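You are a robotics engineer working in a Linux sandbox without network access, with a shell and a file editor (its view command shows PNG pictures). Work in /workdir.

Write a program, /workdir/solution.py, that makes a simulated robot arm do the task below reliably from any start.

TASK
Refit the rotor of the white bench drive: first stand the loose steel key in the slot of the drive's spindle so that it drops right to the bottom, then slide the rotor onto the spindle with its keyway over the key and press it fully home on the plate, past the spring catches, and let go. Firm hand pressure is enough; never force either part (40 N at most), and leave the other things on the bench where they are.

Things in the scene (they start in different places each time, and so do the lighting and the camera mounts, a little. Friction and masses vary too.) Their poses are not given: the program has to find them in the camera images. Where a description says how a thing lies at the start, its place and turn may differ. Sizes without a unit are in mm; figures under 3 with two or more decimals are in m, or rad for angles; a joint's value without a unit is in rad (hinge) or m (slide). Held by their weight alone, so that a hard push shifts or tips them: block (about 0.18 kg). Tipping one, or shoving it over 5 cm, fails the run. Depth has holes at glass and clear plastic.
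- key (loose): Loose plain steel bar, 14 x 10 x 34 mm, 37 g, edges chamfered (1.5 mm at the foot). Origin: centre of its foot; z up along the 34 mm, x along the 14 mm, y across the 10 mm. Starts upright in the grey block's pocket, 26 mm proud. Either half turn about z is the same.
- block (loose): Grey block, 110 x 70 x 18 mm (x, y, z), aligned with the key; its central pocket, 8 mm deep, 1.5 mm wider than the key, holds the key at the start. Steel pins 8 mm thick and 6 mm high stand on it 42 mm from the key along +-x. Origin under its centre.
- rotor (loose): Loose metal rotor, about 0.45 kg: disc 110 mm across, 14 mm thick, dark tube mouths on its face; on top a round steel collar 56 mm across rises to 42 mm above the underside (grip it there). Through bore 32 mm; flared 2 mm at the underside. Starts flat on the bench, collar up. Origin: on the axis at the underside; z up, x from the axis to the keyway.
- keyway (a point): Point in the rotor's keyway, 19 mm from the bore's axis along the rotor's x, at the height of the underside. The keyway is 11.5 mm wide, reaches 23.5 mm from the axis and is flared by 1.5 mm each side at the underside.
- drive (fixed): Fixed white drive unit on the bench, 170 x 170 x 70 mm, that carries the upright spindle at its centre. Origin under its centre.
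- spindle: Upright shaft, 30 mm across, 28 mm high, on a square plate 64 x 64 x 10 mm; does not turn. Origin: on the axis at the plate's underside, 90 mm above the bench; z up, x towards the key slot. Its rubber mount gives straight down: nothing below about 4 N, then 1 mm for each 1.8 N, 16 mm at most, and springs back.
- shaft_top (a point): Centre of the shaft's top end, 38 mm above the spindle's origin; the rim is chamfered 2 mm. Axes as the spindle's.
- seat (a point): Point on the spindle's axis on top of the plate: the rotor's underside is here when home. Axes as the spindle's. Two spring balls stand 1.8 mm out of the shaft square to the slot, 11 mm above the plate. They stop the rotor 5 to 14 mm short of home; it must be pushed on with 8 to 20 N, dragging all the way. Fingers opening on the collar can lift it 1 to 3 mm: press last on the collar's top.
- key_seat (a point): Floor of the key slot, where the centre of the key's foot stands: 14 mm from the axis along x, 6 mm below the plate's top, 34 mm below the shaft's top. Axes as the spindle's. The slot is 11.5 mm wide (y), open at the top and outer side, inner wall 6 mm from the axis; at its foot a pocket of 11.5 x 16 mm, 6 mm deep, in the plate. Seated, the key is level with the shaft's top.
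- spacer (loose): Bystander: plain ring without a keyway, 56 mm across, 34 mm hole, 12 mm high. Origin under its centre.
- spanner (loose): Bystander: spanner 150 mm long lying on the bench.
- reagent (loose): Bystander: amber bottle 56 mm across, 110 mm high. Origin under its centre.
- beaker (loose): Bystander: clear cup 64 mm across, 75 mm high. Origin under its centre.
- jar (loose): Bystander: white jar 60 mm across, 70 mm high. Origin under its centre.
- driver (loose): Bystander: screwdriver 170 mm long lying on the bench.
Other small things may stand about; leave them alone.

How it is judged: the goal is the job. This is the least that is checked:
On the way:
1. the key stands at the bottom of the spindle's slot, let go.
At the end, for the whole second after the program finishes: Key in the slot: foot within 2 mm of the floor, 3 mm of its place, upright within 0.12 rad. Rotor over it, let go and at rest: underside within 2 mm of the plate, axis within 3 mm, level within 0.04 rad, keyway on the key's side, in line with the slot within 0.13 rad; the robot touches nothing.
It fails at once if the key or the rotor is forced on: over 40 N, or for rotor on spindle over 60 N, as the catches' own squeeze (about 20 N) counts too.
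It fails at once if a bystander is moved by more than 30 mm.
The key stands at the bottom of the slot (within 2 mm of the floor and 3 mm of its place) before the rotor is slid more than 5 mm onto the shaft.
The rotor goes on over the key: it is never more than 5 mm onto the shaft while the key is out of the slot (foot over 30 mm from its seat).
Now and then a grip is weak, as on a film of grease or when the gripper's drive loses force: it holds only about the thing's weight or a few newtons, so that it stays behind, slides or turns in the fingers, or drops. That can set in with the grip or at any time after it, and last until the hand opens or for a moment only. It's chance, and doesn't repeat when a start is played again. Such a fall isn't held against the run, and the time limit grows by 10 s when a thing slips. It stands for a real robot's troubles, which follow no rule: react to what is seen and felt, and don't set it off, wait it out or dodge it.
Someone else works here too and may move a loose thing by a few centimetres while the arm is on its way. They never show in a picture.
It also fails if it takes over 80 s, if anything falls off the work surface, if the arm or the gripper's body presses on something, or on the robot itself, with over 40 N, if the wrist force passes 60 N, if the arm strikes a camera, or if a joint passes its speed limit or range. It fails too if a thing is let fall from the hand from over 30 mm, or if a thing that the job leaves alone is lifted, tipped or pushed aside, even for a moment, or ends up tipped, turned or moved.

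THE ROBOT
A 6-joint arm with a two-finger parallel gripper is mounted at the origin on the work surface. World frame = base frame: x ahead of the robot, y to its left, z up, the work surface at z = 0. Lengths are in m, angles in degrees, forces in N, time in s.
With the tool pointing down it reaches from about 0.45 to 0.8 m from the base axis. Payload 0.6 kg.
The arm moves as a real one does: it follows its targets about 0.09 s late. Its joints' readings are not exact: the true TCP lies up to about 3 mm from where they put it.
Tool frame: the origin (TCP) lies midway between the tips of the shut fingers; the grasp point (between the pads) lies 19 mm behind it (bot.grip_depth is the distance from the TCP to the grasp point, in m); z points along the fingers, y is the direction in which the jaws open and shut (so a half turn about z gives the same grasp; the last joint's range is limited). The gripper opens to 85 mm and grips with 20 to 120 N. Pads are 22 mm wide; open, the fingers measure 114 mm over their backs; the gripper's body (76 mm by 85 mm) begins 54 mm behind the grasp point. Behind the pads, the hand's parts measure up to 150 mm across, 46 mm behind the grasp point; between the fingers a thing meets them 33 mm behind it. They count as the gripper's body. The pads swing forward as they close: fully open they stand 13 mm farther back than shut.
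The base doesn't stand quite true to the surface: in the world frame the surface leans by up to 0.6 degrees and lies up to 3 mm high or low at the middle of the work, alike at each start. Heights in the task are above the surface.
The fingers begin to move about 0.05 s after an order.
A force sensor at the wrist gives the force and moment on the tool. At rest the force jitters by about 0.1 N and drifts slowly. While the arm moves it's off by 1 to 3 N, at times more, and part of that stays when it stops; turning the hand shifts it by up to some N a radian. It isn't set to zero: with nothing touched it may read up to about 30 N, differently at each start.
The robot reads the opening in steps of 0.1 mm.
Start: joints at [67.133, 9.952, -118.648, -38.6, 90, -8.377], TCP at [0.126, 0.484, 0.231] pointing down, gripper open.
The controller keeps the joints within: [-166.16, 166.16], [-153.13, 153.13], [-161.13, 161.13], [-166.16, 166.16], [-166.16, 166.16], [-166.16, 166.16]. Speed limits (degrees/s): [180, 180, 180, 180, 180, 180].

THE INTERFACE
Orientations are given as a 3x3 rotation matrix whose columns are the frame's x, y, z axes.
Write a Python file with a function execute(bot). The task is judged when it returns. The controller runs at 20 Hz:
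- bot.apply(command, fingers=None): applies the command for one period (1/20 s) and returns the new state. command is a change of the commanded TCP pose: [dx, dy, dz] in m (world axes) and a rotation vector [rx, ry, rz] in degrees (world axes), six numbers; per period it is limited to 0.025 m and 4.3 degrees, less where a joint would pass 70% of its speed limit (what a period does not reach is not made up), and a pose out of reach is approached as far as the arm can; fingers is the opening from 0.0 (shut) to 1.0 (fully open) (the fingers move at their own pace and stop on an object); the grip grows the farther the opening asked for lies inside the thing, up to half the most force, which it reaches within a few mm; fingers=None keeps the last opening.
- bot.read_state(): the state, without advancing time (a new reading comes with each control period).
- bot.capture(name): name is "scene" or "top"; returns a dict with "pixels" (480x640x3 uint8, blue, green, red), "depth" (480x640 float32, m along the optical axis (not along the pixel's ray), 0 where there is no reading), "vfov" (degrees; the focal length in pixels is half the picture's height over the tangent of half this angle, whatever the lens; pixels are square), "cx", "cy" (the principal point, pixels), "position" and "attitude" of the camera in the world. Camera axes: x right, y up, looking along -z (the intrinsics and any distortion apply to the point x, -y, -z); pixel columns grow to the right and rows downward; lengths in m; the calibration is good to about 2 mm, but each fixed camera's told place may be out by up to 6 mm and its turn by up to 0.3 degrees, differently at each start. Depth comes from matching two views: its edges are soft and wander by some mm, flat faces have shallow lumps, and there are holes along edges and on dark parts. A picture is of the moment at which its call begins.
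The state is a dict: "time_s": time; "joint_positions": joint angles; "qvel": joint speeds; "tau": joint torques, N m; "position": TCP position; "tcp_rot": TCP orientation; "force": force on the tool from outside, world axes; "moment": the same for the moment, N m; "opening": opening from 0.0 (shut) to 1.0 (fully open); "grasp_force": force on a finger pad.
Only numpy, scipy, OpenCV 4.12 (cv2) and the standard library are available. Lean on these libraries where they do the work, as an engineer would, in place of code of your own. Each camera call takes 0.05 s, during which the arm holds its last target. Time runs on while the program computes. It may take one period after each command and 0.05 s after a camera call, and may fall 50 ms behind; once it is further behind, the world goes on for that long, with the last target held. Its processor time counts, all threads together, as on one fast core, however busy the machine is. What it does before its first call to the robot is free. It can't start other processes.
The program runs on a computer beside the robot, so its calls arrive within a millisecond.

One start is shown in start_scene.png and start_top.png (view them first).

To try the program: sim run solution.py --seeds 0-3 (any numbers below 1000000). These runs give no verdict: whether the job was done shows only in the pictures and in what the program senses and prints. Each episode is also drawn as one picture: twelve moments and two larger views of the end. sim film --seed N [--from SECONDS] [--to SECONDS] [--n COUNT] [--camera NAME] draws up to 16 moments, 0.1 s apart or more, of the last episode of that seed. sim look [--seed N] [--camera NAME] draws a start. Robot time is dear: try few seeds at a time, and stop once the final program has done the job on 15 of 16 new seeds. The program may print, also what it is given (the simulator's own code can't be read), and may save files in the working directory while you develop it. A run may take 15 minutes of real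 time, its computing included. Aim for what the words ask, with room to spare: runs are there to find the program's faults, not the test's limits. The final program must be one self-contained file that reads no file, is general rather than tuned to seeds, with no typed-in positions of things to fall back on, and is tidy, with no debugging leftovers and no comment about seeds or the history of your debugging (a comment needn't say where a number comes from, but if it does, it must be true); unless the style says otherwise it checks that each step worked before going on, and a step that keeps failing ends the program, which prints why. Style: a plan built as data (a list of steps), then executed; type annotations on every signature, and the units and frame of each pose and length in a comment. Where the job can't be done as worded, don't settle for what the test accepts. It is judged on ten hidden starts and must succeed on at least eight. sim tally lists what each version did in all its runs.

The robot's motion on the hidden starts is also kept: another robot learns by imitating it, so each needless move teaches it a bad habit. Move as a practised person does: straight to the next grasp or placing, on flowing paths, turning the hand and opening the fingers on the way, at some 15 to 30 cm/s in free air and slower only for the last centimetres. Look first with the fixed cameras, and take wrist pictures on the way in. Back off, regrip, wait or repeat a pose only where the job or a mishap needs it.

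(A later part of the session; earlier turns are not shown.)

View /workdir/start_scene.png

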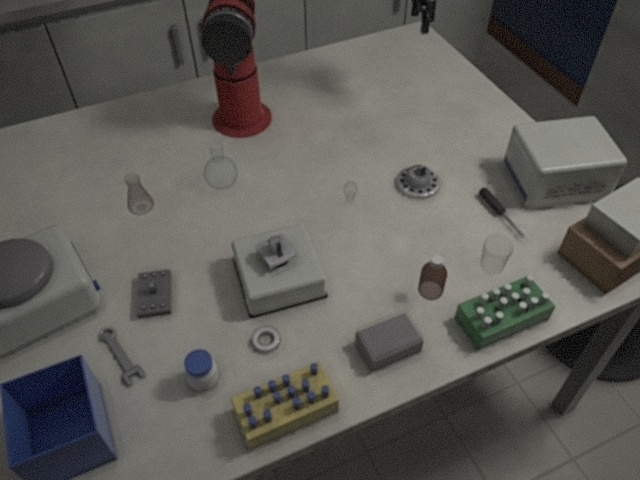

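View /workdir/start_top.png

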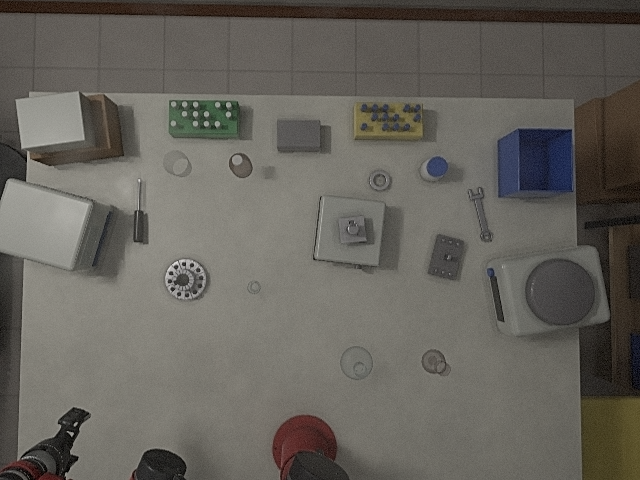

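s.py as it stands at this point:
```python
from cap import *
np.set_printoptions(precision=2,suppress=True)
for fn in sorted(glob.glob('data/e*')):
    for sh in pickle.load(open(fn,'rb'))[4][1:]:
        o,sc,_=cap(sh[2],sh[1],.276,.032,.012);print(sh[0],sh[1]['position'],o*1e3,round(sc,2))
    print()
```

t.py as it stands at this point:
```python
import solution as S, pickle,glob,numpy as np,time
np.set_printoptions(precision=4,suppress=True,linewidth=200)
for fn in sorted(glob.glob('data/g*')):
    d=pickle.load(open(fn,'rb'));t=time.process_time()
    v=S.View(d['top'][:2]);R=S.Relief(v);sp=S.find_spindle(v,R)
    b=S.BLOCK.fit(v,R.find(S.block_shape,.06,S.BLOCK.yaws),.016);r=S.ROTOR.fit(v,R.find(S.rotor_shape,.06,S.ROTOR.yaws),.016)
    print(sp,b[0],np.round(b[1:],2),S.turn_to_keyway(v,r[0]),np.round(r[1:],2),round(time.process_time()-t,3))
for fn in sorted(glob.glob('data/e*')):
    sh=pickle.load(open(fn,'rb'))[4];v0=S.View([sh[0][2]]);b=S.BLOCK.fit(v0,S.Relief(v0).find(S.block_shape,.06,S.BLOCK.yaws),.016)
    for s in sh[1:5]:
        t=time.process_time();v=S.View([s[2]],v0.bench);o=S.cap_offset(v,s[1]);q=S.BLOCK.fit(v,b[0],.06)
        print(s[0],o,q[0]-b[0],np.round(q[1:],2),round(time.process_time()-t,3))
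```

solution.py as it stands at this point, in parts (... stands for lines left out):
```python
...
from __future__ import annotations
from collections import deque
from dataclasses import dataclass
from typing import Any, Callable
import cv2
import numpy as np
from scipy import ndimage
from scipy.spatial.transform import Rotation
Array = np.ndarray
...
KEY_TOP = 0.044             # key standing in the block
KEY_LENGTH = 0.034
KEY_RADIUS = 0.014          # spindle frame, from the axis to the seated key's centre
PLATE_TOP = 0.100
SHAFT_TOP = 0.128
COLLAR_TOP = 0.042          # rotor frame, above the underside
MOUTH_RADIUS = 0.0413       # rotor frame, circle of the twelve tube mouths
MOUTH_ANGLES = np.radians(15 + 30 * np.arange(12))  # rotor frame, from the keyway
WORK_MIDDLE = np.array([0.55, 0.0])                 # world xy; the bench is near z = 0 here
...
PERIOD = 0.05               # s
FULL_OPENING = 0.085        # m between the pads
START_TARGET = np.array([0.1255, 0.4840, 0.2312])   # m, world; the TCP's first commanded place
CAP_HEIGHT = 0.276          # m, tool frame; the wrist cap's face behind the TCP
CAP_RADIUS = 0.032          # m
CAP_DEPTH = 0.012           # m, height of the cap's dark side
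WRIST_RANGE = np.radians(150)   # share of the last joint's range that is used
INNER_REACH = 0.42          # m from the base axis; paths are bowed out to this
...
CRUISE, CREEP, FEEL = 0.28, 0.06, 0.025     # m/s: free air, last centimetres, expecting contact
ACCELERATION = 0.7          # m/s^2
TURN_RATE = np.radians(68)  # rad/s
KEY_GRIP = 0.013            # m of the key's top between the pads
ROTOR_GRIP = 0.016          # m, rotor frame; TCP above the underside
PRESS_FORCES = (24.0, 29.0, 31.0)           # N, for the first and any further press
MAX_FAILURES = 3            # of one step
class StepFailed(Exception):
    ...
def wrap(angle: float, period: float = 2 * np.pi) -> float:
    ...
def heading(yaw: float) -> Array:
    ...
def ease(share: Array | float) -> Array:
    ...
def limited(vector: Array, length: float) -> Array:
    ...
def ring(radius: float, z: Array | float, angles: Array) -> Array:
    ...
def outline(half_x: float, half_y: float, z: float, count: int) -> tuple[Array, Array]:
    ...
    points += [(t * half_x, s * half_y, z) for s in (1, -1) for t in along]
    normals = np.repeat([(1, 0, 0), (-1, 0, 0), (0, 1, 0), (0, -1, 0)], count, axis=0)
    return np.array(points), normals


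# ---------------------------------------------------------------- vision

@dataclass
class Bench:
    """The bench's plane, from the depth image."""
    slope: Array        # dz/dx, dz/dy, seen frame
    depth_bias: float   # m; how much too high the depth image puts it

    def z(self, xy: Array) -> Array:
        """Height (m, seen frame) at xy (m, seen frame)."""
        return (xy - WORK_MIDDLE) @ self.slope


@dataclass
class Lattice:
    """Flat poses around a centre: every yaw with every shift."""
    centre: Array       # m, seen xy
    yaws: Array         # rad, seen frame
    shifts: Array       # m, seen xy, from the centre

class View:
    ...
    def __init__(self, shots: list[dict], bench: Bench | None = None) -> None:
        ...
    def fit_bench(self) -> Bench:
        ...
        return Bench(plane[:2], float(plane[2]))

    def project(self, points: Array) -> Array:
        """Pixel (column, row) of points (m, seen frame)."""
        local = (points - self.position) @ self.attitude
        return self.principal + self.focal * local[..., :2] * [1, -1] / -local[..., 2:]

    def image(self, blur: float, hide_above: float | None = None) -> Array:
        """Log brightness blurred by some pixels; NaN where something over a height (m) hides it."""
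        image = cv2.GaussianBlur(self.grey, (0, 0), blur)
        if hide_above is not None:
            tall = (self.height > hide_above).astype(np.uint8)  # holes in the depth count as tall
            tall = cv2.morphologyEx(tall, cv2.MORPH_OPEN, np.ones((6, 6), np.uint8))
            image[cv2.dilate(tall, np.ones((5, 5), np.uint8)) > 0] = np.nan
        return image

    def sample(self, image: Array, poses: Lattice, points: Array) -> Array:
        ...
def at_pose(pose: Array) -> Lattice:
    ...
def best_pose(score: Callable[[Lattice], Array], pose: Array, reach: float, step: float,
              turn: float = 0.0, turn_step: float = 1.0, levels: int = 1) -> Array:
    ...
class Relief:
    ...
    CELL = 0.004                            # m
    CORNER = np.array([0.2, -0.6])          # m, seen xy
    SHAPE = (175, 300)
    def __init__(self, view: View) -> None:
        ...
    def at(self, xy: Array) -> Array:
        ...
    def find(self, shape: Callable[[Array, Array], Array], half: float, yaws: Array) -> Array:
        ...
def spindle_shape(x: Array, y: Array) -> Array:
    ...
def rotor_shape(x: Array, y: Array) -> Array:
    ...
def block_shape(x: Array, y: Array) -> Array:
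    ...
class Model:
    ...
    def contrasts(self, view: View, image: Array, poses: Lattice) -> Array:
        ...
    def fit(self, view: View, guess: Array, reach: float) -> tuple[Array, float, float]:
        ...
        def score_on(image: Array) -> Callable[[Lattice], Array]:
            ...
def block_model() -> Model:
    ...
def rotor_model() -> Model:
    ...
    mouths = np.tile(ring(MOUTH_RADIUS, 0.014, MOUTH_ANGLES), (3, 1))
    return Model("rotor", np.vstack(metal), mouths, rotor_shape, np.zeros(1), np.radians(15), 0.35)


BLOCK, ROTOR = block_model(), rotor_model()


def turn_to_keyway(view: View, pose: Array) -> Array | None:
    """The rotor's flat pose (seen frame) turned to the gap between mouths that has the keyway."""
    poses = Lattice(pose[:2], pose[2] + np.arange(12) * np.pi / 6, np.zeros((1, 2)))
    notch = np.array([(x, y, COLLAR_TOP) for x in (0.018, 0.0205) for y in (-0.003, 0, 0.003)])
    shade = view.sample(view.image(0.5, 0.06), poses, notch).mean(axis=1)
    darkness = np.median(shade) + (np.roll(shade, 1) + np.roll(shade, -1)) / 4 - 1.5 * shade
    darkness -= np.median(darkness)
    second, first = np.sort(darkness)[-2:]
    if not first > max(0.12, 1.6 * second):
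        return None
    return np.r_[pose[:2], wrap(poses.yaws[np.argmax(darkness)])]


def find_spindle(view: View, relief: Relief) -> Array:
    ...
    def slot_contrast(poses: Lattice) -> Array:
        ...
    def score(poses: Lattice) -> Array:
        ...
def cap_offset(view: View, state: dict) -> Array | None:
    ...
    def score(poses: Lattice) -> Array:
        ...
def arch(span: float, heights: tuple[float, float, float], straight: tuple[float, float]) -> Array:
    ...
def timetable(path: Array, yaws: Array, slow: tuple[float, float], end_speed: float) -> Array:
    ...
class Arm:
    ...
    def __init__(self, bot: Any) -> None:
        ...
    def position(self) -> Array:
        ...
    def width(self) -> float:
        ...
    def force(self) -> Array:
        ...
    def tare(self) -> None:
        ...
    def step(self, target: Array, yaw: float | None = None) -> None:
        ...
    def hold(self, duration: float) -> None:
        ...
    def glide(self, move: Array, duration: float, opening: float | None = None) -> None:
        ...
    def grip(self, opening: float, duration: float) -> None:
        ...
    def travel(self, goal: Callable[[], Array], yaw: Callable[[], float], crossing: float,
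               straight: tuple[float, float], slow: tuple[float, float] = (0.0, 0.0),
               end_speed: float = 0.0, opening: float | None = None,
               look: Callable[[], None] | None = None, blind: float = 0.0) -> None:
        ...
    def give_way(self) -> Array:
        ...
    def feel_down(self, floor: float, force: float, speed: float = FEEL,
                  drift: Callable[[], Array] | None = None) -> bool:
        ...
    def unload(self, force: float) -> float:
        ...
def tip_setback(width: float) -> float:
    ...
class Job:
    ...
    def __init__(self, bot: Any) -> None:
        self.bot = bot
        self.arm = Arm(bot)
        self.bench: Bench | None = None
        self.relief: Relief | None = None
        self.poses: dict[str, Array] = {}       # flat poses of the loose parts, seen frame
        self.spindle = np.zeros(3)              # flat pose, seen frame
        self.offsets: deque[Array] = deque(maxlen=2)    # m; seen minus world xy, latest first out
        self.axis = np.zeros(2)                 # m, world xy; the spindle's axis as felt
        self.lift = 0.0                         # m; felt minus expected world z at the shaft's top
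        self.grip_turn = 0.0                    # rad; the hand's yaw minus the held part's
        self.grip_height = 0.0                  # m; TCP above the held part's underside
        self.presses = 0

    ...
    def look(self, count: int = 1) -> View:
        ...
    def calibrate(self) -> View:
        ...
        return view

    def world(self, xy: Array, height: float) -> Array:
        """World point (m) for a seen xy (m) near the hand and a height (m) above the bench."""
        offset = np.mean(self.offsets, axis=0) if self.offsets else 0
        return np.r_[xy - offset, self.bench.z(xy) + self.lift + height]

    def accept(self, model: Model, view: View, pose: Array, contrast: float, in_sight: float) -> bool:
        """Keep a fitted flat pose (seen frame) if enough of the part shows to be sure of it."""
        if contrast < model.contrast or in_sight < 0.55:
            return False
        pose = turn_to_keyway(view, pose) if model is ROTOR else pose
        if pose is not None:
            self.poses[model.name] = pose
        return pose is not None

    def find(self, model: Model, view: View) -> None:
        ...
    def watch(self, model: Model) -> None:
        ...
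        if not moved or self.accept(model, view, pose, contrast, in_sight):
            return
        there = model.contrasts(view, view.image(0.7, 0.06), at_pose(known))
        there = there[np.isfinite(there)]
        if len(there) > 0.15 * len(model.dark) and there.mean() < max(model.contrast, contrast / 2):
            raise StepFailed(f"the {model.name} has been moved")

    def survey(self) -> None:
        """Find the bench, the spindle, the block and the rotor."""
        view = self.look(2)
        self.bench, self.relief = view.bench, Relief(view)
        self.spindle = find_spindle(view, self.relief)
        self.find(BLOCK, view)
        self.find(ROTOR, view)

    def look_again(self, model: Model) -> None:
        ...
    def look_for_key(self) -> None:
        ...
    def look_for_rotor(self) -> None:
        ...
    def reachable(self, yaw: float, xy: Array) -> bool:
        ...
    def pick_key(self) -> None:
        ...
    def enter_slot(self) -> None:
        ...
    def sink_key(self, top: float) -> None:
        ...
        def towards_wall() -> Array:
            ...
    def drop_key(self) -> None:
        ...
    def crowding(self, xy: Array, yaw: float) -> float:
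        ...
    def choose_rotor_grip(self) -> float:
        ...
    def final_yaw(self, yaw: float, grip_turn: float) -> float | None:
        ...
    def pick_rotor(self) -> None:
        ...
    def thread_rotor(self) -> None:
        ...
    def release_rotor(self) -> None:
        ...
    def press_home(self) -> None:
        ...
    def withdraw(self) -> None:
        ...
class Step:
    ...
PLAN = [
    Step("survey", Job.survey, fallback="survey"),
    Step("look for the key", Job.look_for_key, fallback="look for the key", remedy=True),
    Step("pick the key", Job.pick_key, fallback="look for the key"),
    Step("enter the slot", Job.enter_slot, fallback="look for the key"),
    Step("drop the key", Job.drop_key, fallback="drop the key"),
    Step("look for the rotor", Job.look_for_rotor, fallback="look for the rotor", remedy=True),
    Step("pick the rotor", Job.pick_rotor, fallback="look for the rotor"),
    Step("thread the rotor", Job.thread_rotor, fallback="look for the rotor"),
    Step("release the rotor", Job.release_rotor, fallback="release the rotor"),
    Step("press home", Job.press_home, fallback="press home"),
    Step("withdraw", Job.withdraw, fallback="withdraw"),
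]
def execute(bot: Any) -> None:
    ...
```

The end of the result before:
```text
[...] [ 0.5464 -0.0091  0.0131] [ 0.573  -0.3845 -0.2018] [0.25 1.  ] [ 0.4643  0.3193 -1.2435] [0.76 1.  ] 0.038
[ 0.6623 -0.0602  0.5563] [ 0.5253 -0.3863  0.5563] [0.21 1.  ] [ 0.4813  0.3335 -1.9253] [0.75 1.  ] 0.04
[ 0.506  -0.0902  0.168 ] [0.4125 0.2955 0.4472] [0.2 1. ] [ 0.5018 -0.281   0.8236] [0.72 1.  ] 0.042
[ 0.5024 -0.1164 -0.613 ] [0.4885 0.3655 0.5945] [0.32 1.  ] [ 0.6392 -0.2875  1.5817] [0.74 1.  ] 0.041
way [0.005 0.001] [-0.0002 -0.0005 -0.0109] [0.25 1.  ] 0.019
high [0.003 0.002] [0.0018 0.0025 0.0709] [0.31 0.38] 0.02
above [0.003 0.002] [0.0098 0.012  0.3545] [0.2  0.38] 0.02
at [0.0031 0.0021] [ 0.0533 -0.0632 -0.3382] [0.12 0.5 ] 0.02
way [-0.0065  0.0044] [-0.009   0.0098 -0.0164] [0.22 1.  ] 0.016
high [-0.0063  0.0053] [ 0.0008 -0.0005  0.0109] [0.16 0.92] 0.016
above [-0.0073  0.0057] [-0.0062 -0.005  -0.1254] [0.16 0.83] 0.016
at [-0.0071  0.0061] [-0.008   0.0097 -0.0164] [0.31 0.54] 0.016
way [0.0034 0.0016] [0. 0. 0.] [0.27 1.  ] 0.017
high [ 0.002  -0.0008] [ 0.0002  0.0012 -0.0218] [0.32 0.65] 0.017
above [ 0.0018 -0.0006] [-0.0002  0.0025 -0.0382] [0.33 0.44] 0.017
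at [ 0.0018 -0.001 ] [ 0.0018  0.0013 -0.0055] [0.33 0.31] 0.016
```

```bash
cd /workdir; cat > s.py <<'E'
import solution as S, pickle,glob,numpy as np,cv2
rows=[]
for fn in sorted(glob.glob('data/e*')):
    sp,b,r,log,sh=pickle.load(open(fn,'rb'));v0=S.View([sh[0][2]]);row=[]
    u,w=v0.project(np.r_[b[:2],0.02]).astype(int)
    for s in sh[1:4]:
        v=S.View([s[2]],v0.bench);im=v.pixels*1.4;m=np.isnan(v.image(.7,.06));im[m]=im[m]*.7+[0,70,0]
        h=cv2.applyColorMap(np.clip(v.height/.15*255,0,255).astype('u1'),cv2.COLORMAP_TURBO);h[v.depth==0]=0
        for i in(np.clip(im,0,255).astype('u1'),h): row.append(cv2.resize(i[w-40:w+40,u-40:u+40],None,fx=4,fy=4,interpolation=cv2.INTER_NEAREST))
    rows.append(np.hstack(row))
cv2.imwrite('va.png',np.vstack(rows))
E
python3 s.py
```

View /workdir/va.png

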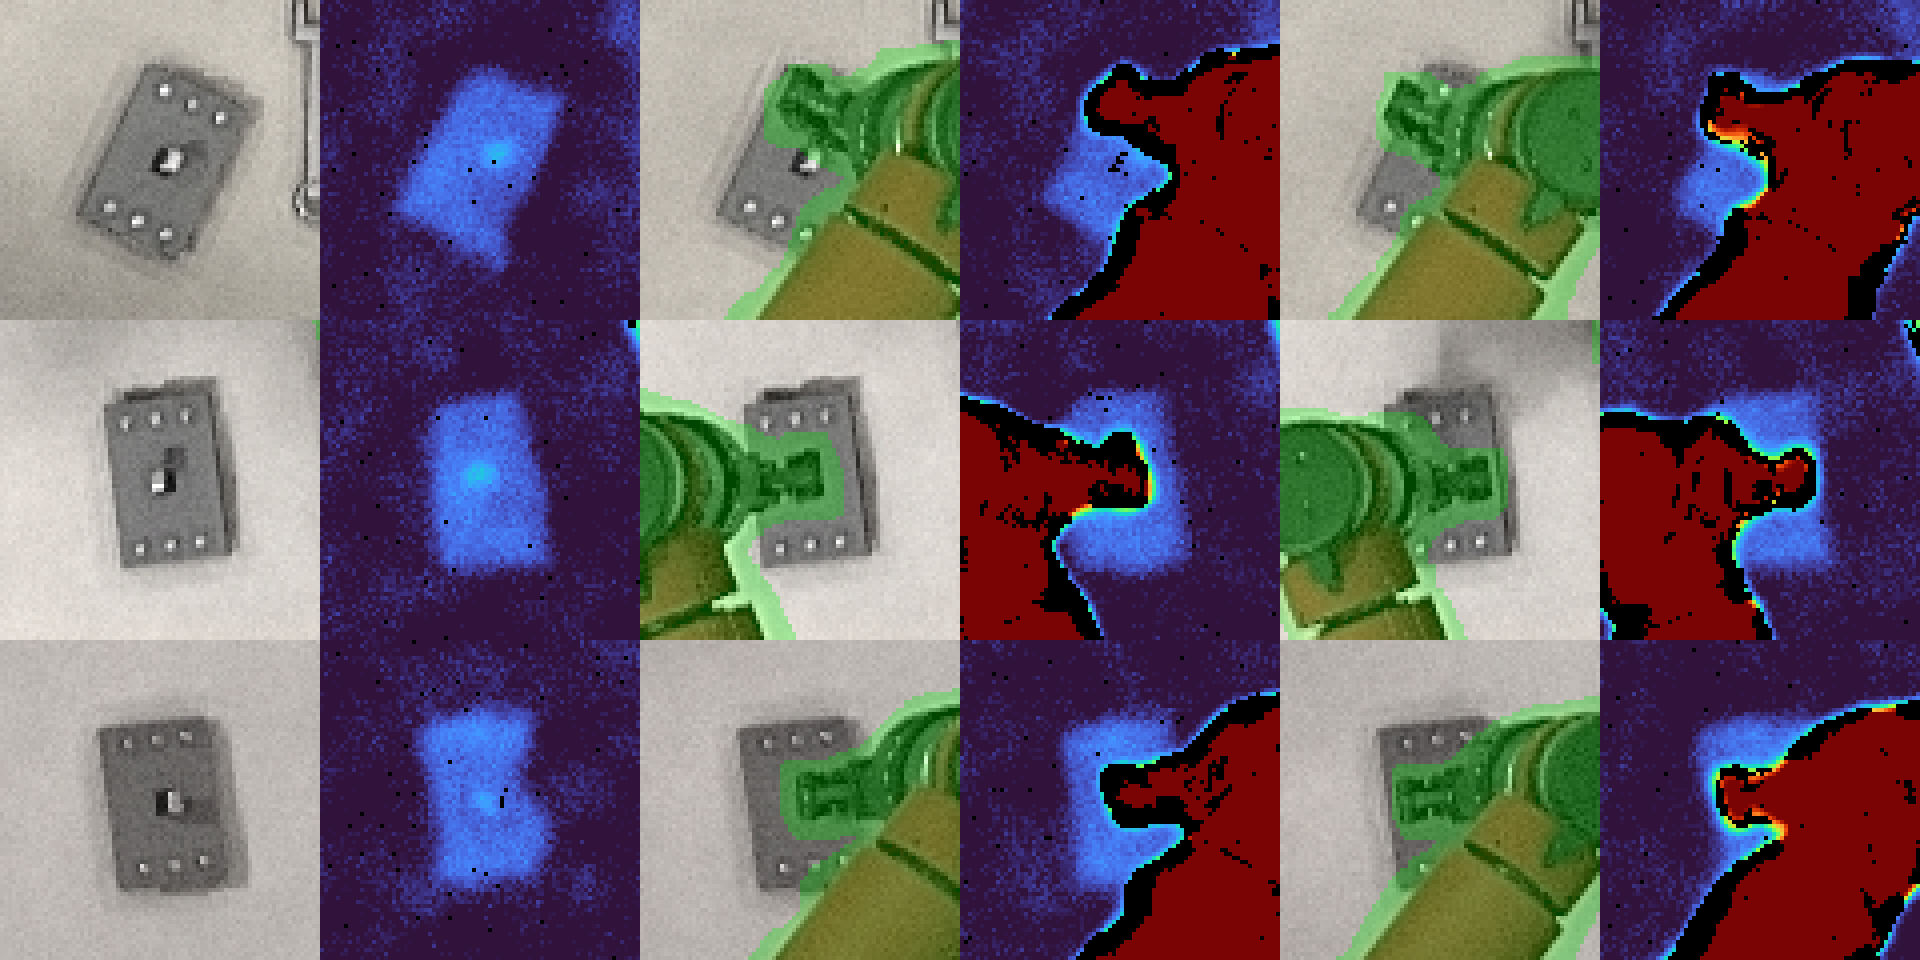

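```bash
cd /workdir; cat > p.py <<'E'
import re
s=open('solution.py').read()
a=s.index('@dataclass\nclass Model:');b=s.index('def turn_to_keyway')
s=s[:a]+'''def block_marks(to_camera: Array) -> tuple[Array, Array]:
    """Light and dark points (m, block frame): its silhouette against the bench, and six pins."""
    edge, normals = outline(0.055, 0.035, 0.018, 6)
    edge[normals @ to_camera > 0, 2] = 0        # sides that face the camera show down to the bench
    pins = np.repeat([(x, y, 0.024) for x in (-0.042, 0.042) for y in (-0.02, 0, 0.02)], 6, axis=0)
    beside = np.tile(ring(0.0055, 0, np.arange(6) * np.pi / 3), (6, 1))
    return np.r_[edge + 0.0025 * normals, pins], np.r_[edge - 0.0025 * normals, pins + beside]


def rotor_marks(to_camera: Array) -> tuple[Array, Array]:
    """Light and dark points (m, rotor frame): twelve mouths, each with metal on three sides."""
    metal = [ring(MOUTH_RADIUS, 0.014, MOUTH_ANGLES + side * np.pi / 12) for side in (-1, 1)]
    metal.append(ring(0.050, 0.014, MOUTH_ANGLES))
    return np.vstack(metal), np.tile(ring(MOUTH_RADIUS, 0.014, MOUTH_ANGLES), (3, 1))


@dataclass
class Model:
    """A loose part as the camera sees it."""
    name: str
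    marks: Callable[[Array], tuple[Array, Array]]   # pairs of a lighter and a darker point
    shape: Callable[[Array, Array], Array]
    yaws: Array         # rad; turns at which the shape is tried
    turn: float         # rad; how far to either side of a guess the yaw is searched
    contrast: float     # least mean contrast of a true match

    def fit(self, view: View, guess: Array) -> tuple[Array, float, float]:
        """Flat pose (seen frame) near a guess, its mean contrast, and the share of it in sight."""
        image = view.image(0.7, masked=True)
        to_camera = Rotation.from_rotvec([0, 0, -guess[2]]).apply(view.position - [*guess[:2], 0])
        light, dark = self.marks(to_camera)

        def contrasts(poses: Lattice) -> Array:
            step = view.sample(image, poses, light) - view.sample(image, poses, dark)
            return step / (np.abs(step) + 0.5)

        def score(poses: Lattice) -> Array:
            return np.nansum(contrasts(poses), axis=1)

        pose = best_pose(score, guess, 0.016, 0.002, self.turn, np.radians(3), levels=4)
        in_sight = np.isfinite(contrasts(at_pose(pose)))
        return pose, float(score(at_pose(pose))[0] / max(in_sight.sum(), 1)), float(in_sight.mean())


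BLOCK = Model("block", block_marks, block_shape, np.radians(np.arange(-90, 90, 15)), np.radians(30), 0.15)
ROTOR = Model("rotor", rotor_marks, rotor_shape, np.zeros(1), np.radians(15), 0.45)


def displacement(before: View, now: View, xy: Array) -> Array | None:
    """Rough move (m, seen xy) of the part that was at xy (m, seen); None if it shows no move."""
    half, reach = 25, 26        # pixels
    point = np.r_[xy, 0.016]
    pixel = before.project(point)

    def detail(view: View, size: int) -> Array:
        patch = cv2.getRectSubPix(view.image(0.8, masked=True), (2 * size + 1,) * 2, pixel.round().tolist())
        shown = np.isfinite(patch).astype(np.float32)
        local = [cv2.GaussianBlur(a, (0, 0), 3) for a in (np.nan_to_num(patch), shown)]
        return patch - local[0] / np.maximum(local[1], 1e-3)

    old, new = np.nan_to_num(detail(before, half + reach)), detail(now, half)
    shown = (np.isfinite(new) & (np.hypot(*np.mgrid[-half:half + 1, -half:half + 1]) < half))
    if shown.sum() < 150:
        return None
    new = np.where(shown, new, np.float32(0))
    energy = cv2.matchTemplate(old ** 2, shown.astype(np.float32), cv2.TM_CCORR)
    match = cv2.matchTemplate(old, new, cv2.TM_CCORR) * 2 / (energy + (new ** 2).sum() + 0.001 * shown.sum())
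    _, best, _, place = cv2.minMaxLoc(match)
    if match[reach, reach] > max(0.3, best - 0.08):
        return None
    per_metre = (before.project(point + 0.01 * np.eye(3)[:2]) - pixel).T / 0.01     # pixels per m
    return np.linalg.solve(per_metre, reach - np.array(place))


'''+s[b:]
s=s.replace('''hide_above: float | None = None) -> Array:
        """Log brightness blurred by some pixels; NaN where something over a height (m) hides it."""''','''masked: bool = False) -> Array:
        """Log brightness blurred by some pixels; if masked, NaN where tall things hide the bench."""''')
s=s.replace('if hide_above is not None:','if masked:').replace('self.height > hide_above','self.height > 0.06').replace('view.image(0.5, 0.06)','view.image(0.5, masked=True)')
a=s.index('    def accept(');b=s.index('    def survey(')
s=s[:a]+'''    def locate(self, model: Model, view: View, guess: Array) -> bool:
        """Fit a part near a flat pose (seen frame); keep the fit if enough shows to be sure of it."""
        pose, contrast, in_sight = model.fit(view, guess)
        if contrast < model.contrast or in_sight < 0.6:
            return False
        pose = turn_to_keyway(view, pose) if model is ROTOR else pose
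        if pose is not None:
            self.poses[model.name], self.views[model.name] = pose, view
        return pose is not None

    def find(self, model: Model, view: View) -> None:
        """Search the whole bench for a part."""
        if not self.locate(model, view, self.relief.find(model.shape, 0.06, model.yaws)):
            raise StepFailed(f"the {model.name} is not to be seen standing on the bench")

    def watch(self, model: Model) -> None:
        """Calibrate, and follow a part in case somebody moves it."""
        view = self.calibrate()
        known = self.poses[model.name]
        move = displacement(self.views[model.name], view, known[:2])
        if move is not None and not self.locate(model, view, known + [*move, 0]):
            raise StepFailed(f"the {model.name} has been moved")

'''+s[b:]
s=s.replace('''        self.spindle = np.zeros(3) ''','''        self.views: dict[str, View] = {}        # the pictures those poses come from
        self.spindle = np.zeros(3) ''')
open('solution.py','w').write(s)
E
python3 p.py; sed -i 's/,\.016)/)/g; s/q=S.BLOCK.fit(v,b\[0\],.06)/q=S.BLOCK.fit(v,b[0]);print(S.displacement(v0,v,b[0][:2]),end=" ")/' t.py; OPENBLAS_NUM_THREADS=1 python3 t.py
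```

```text
[ 0.4841  0.0593 -0.0262] [ 0.52   -0.2918 -0.4712] [0.32 1.  ] [0.4613 0.345  3.1089] [0.76 1.  ] 0.056
[0.5665 0.0554 0.1222] [0.4913 0.2553 0.1113] [0.28 1.  ] [ 0.4028 -0.2342  1.5577] [0.74 1.  ] 0.051
[ 0.6094 -0.0301 -0.6261] [ 0.522  -0.3132  0.1309] [0.31 1.  ] [0.421  0.2025 2.9518] [0.75 1.  ] 0.048
[ 0.5955 -0.079  -0.2967] [ 0.485  -0.319   0.1505] [0.23 1.  ] [ 0.4313  0.3028 -0.2225] [0.74 1.  ] 0.048
[ 0.5666  0.0619 -0.5432] [ 0.4735  0.2745 -0.4385] [0.37 1.  ] [ 0.4503 -0.1665  2.8078] [0.76 1.  ] 0.048
[ 0.4724  0.1355 -0.5629] [ 0.3887 -0.2917  0.432 ] [0.36 1.  ] [ 0.487   0.3195 -1.8326] [0.76 1.  ] 0.05
[ 0.5074  0.0503 -0.2269] [ 0.581 -0.217  0.144] [0.27 1.  ] [0.3298 0.3647 3.0303] [0.71 1.  ] 0.048
[ 0.6375 -0.0584  0.1876] [0.474  0.3627 0.288 ] [0.35 1.  ] [ 0.5393 -0.3947 -0.9228] [0.74 1.  ] 0.047
[ 0.5464 -0.0091  0.0131] [ 0.573  -0.384  -0.1963] [0.34 1.  ] [ 0.4643  0.3193 -1.2435] [0.76 1.  ] 0.046
[ 0.6623 -0.0602  0.5563] [ 0.5258 -0.388   0.5563] [0.3 1. ] [ 0.4813  0.3335 -1.9242] [0.75 1.  ] 0.042
[ 0.506  -0.0902  0.168 ] [0.4128 0.2953 0.4451] [0.27 1.  ] [ 0.5018 -0.281   0.8247] [0.72 1.  ] 0.044
[ 0.5024 -0.1164 -0.613 ] [0.488  0.366  0.6021] [0.37 1.  ] [ 0.6392 -0.2875  1.5839] [0.74 1.  ] 0.046
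None way [0.005 0.001] [-0.0002  0.0002  0.0065] [0.33 1.  ] 0.016
None high [0.003 0.002] [-0.0017 -0.0002 -0.0327] [0.38 0.35] 0.015
None above [0.003 0.002] [0.0008 0.0008 0.0196] [0.36 0.22] 0.017
None at [0.0031 0.0021] [0.0095 0.0088 0.2553] [0.23 0.27] 0.017
None way [-0.0065  0.0044] [0. 0. 0.] [0.3 1. ] 0.017
None high [-0.0063  0.0053] [0. 0. 0.] [0.29 0.93] 0.018
None above [-0.0073  0.0057] [0.0007 0.     0.    ] [0.32 0.62] 0.019
None at [-0.0071  0.0061] [ 0.0005 -0.0002 -0.0131] [0.35 0.57] 0.017
None way [0.0034 0.0016] [ 0.     -0.0002  0.    ] [0.31 1.  ] 0.017
None high [ 0.002  -0.0008] [ 0.      0.0005 -0.0131] [0.34 0.67] 0.017
None above [ 0.0018 -0.0006] [ 0.0015 -0.0005  0.0131] [0.36 0.45] 0.017
None at [ 0.0018 -0.001 ] [ 0.0018 -0.0008  0.0196] [0.35 0.3 ] 0.018
```

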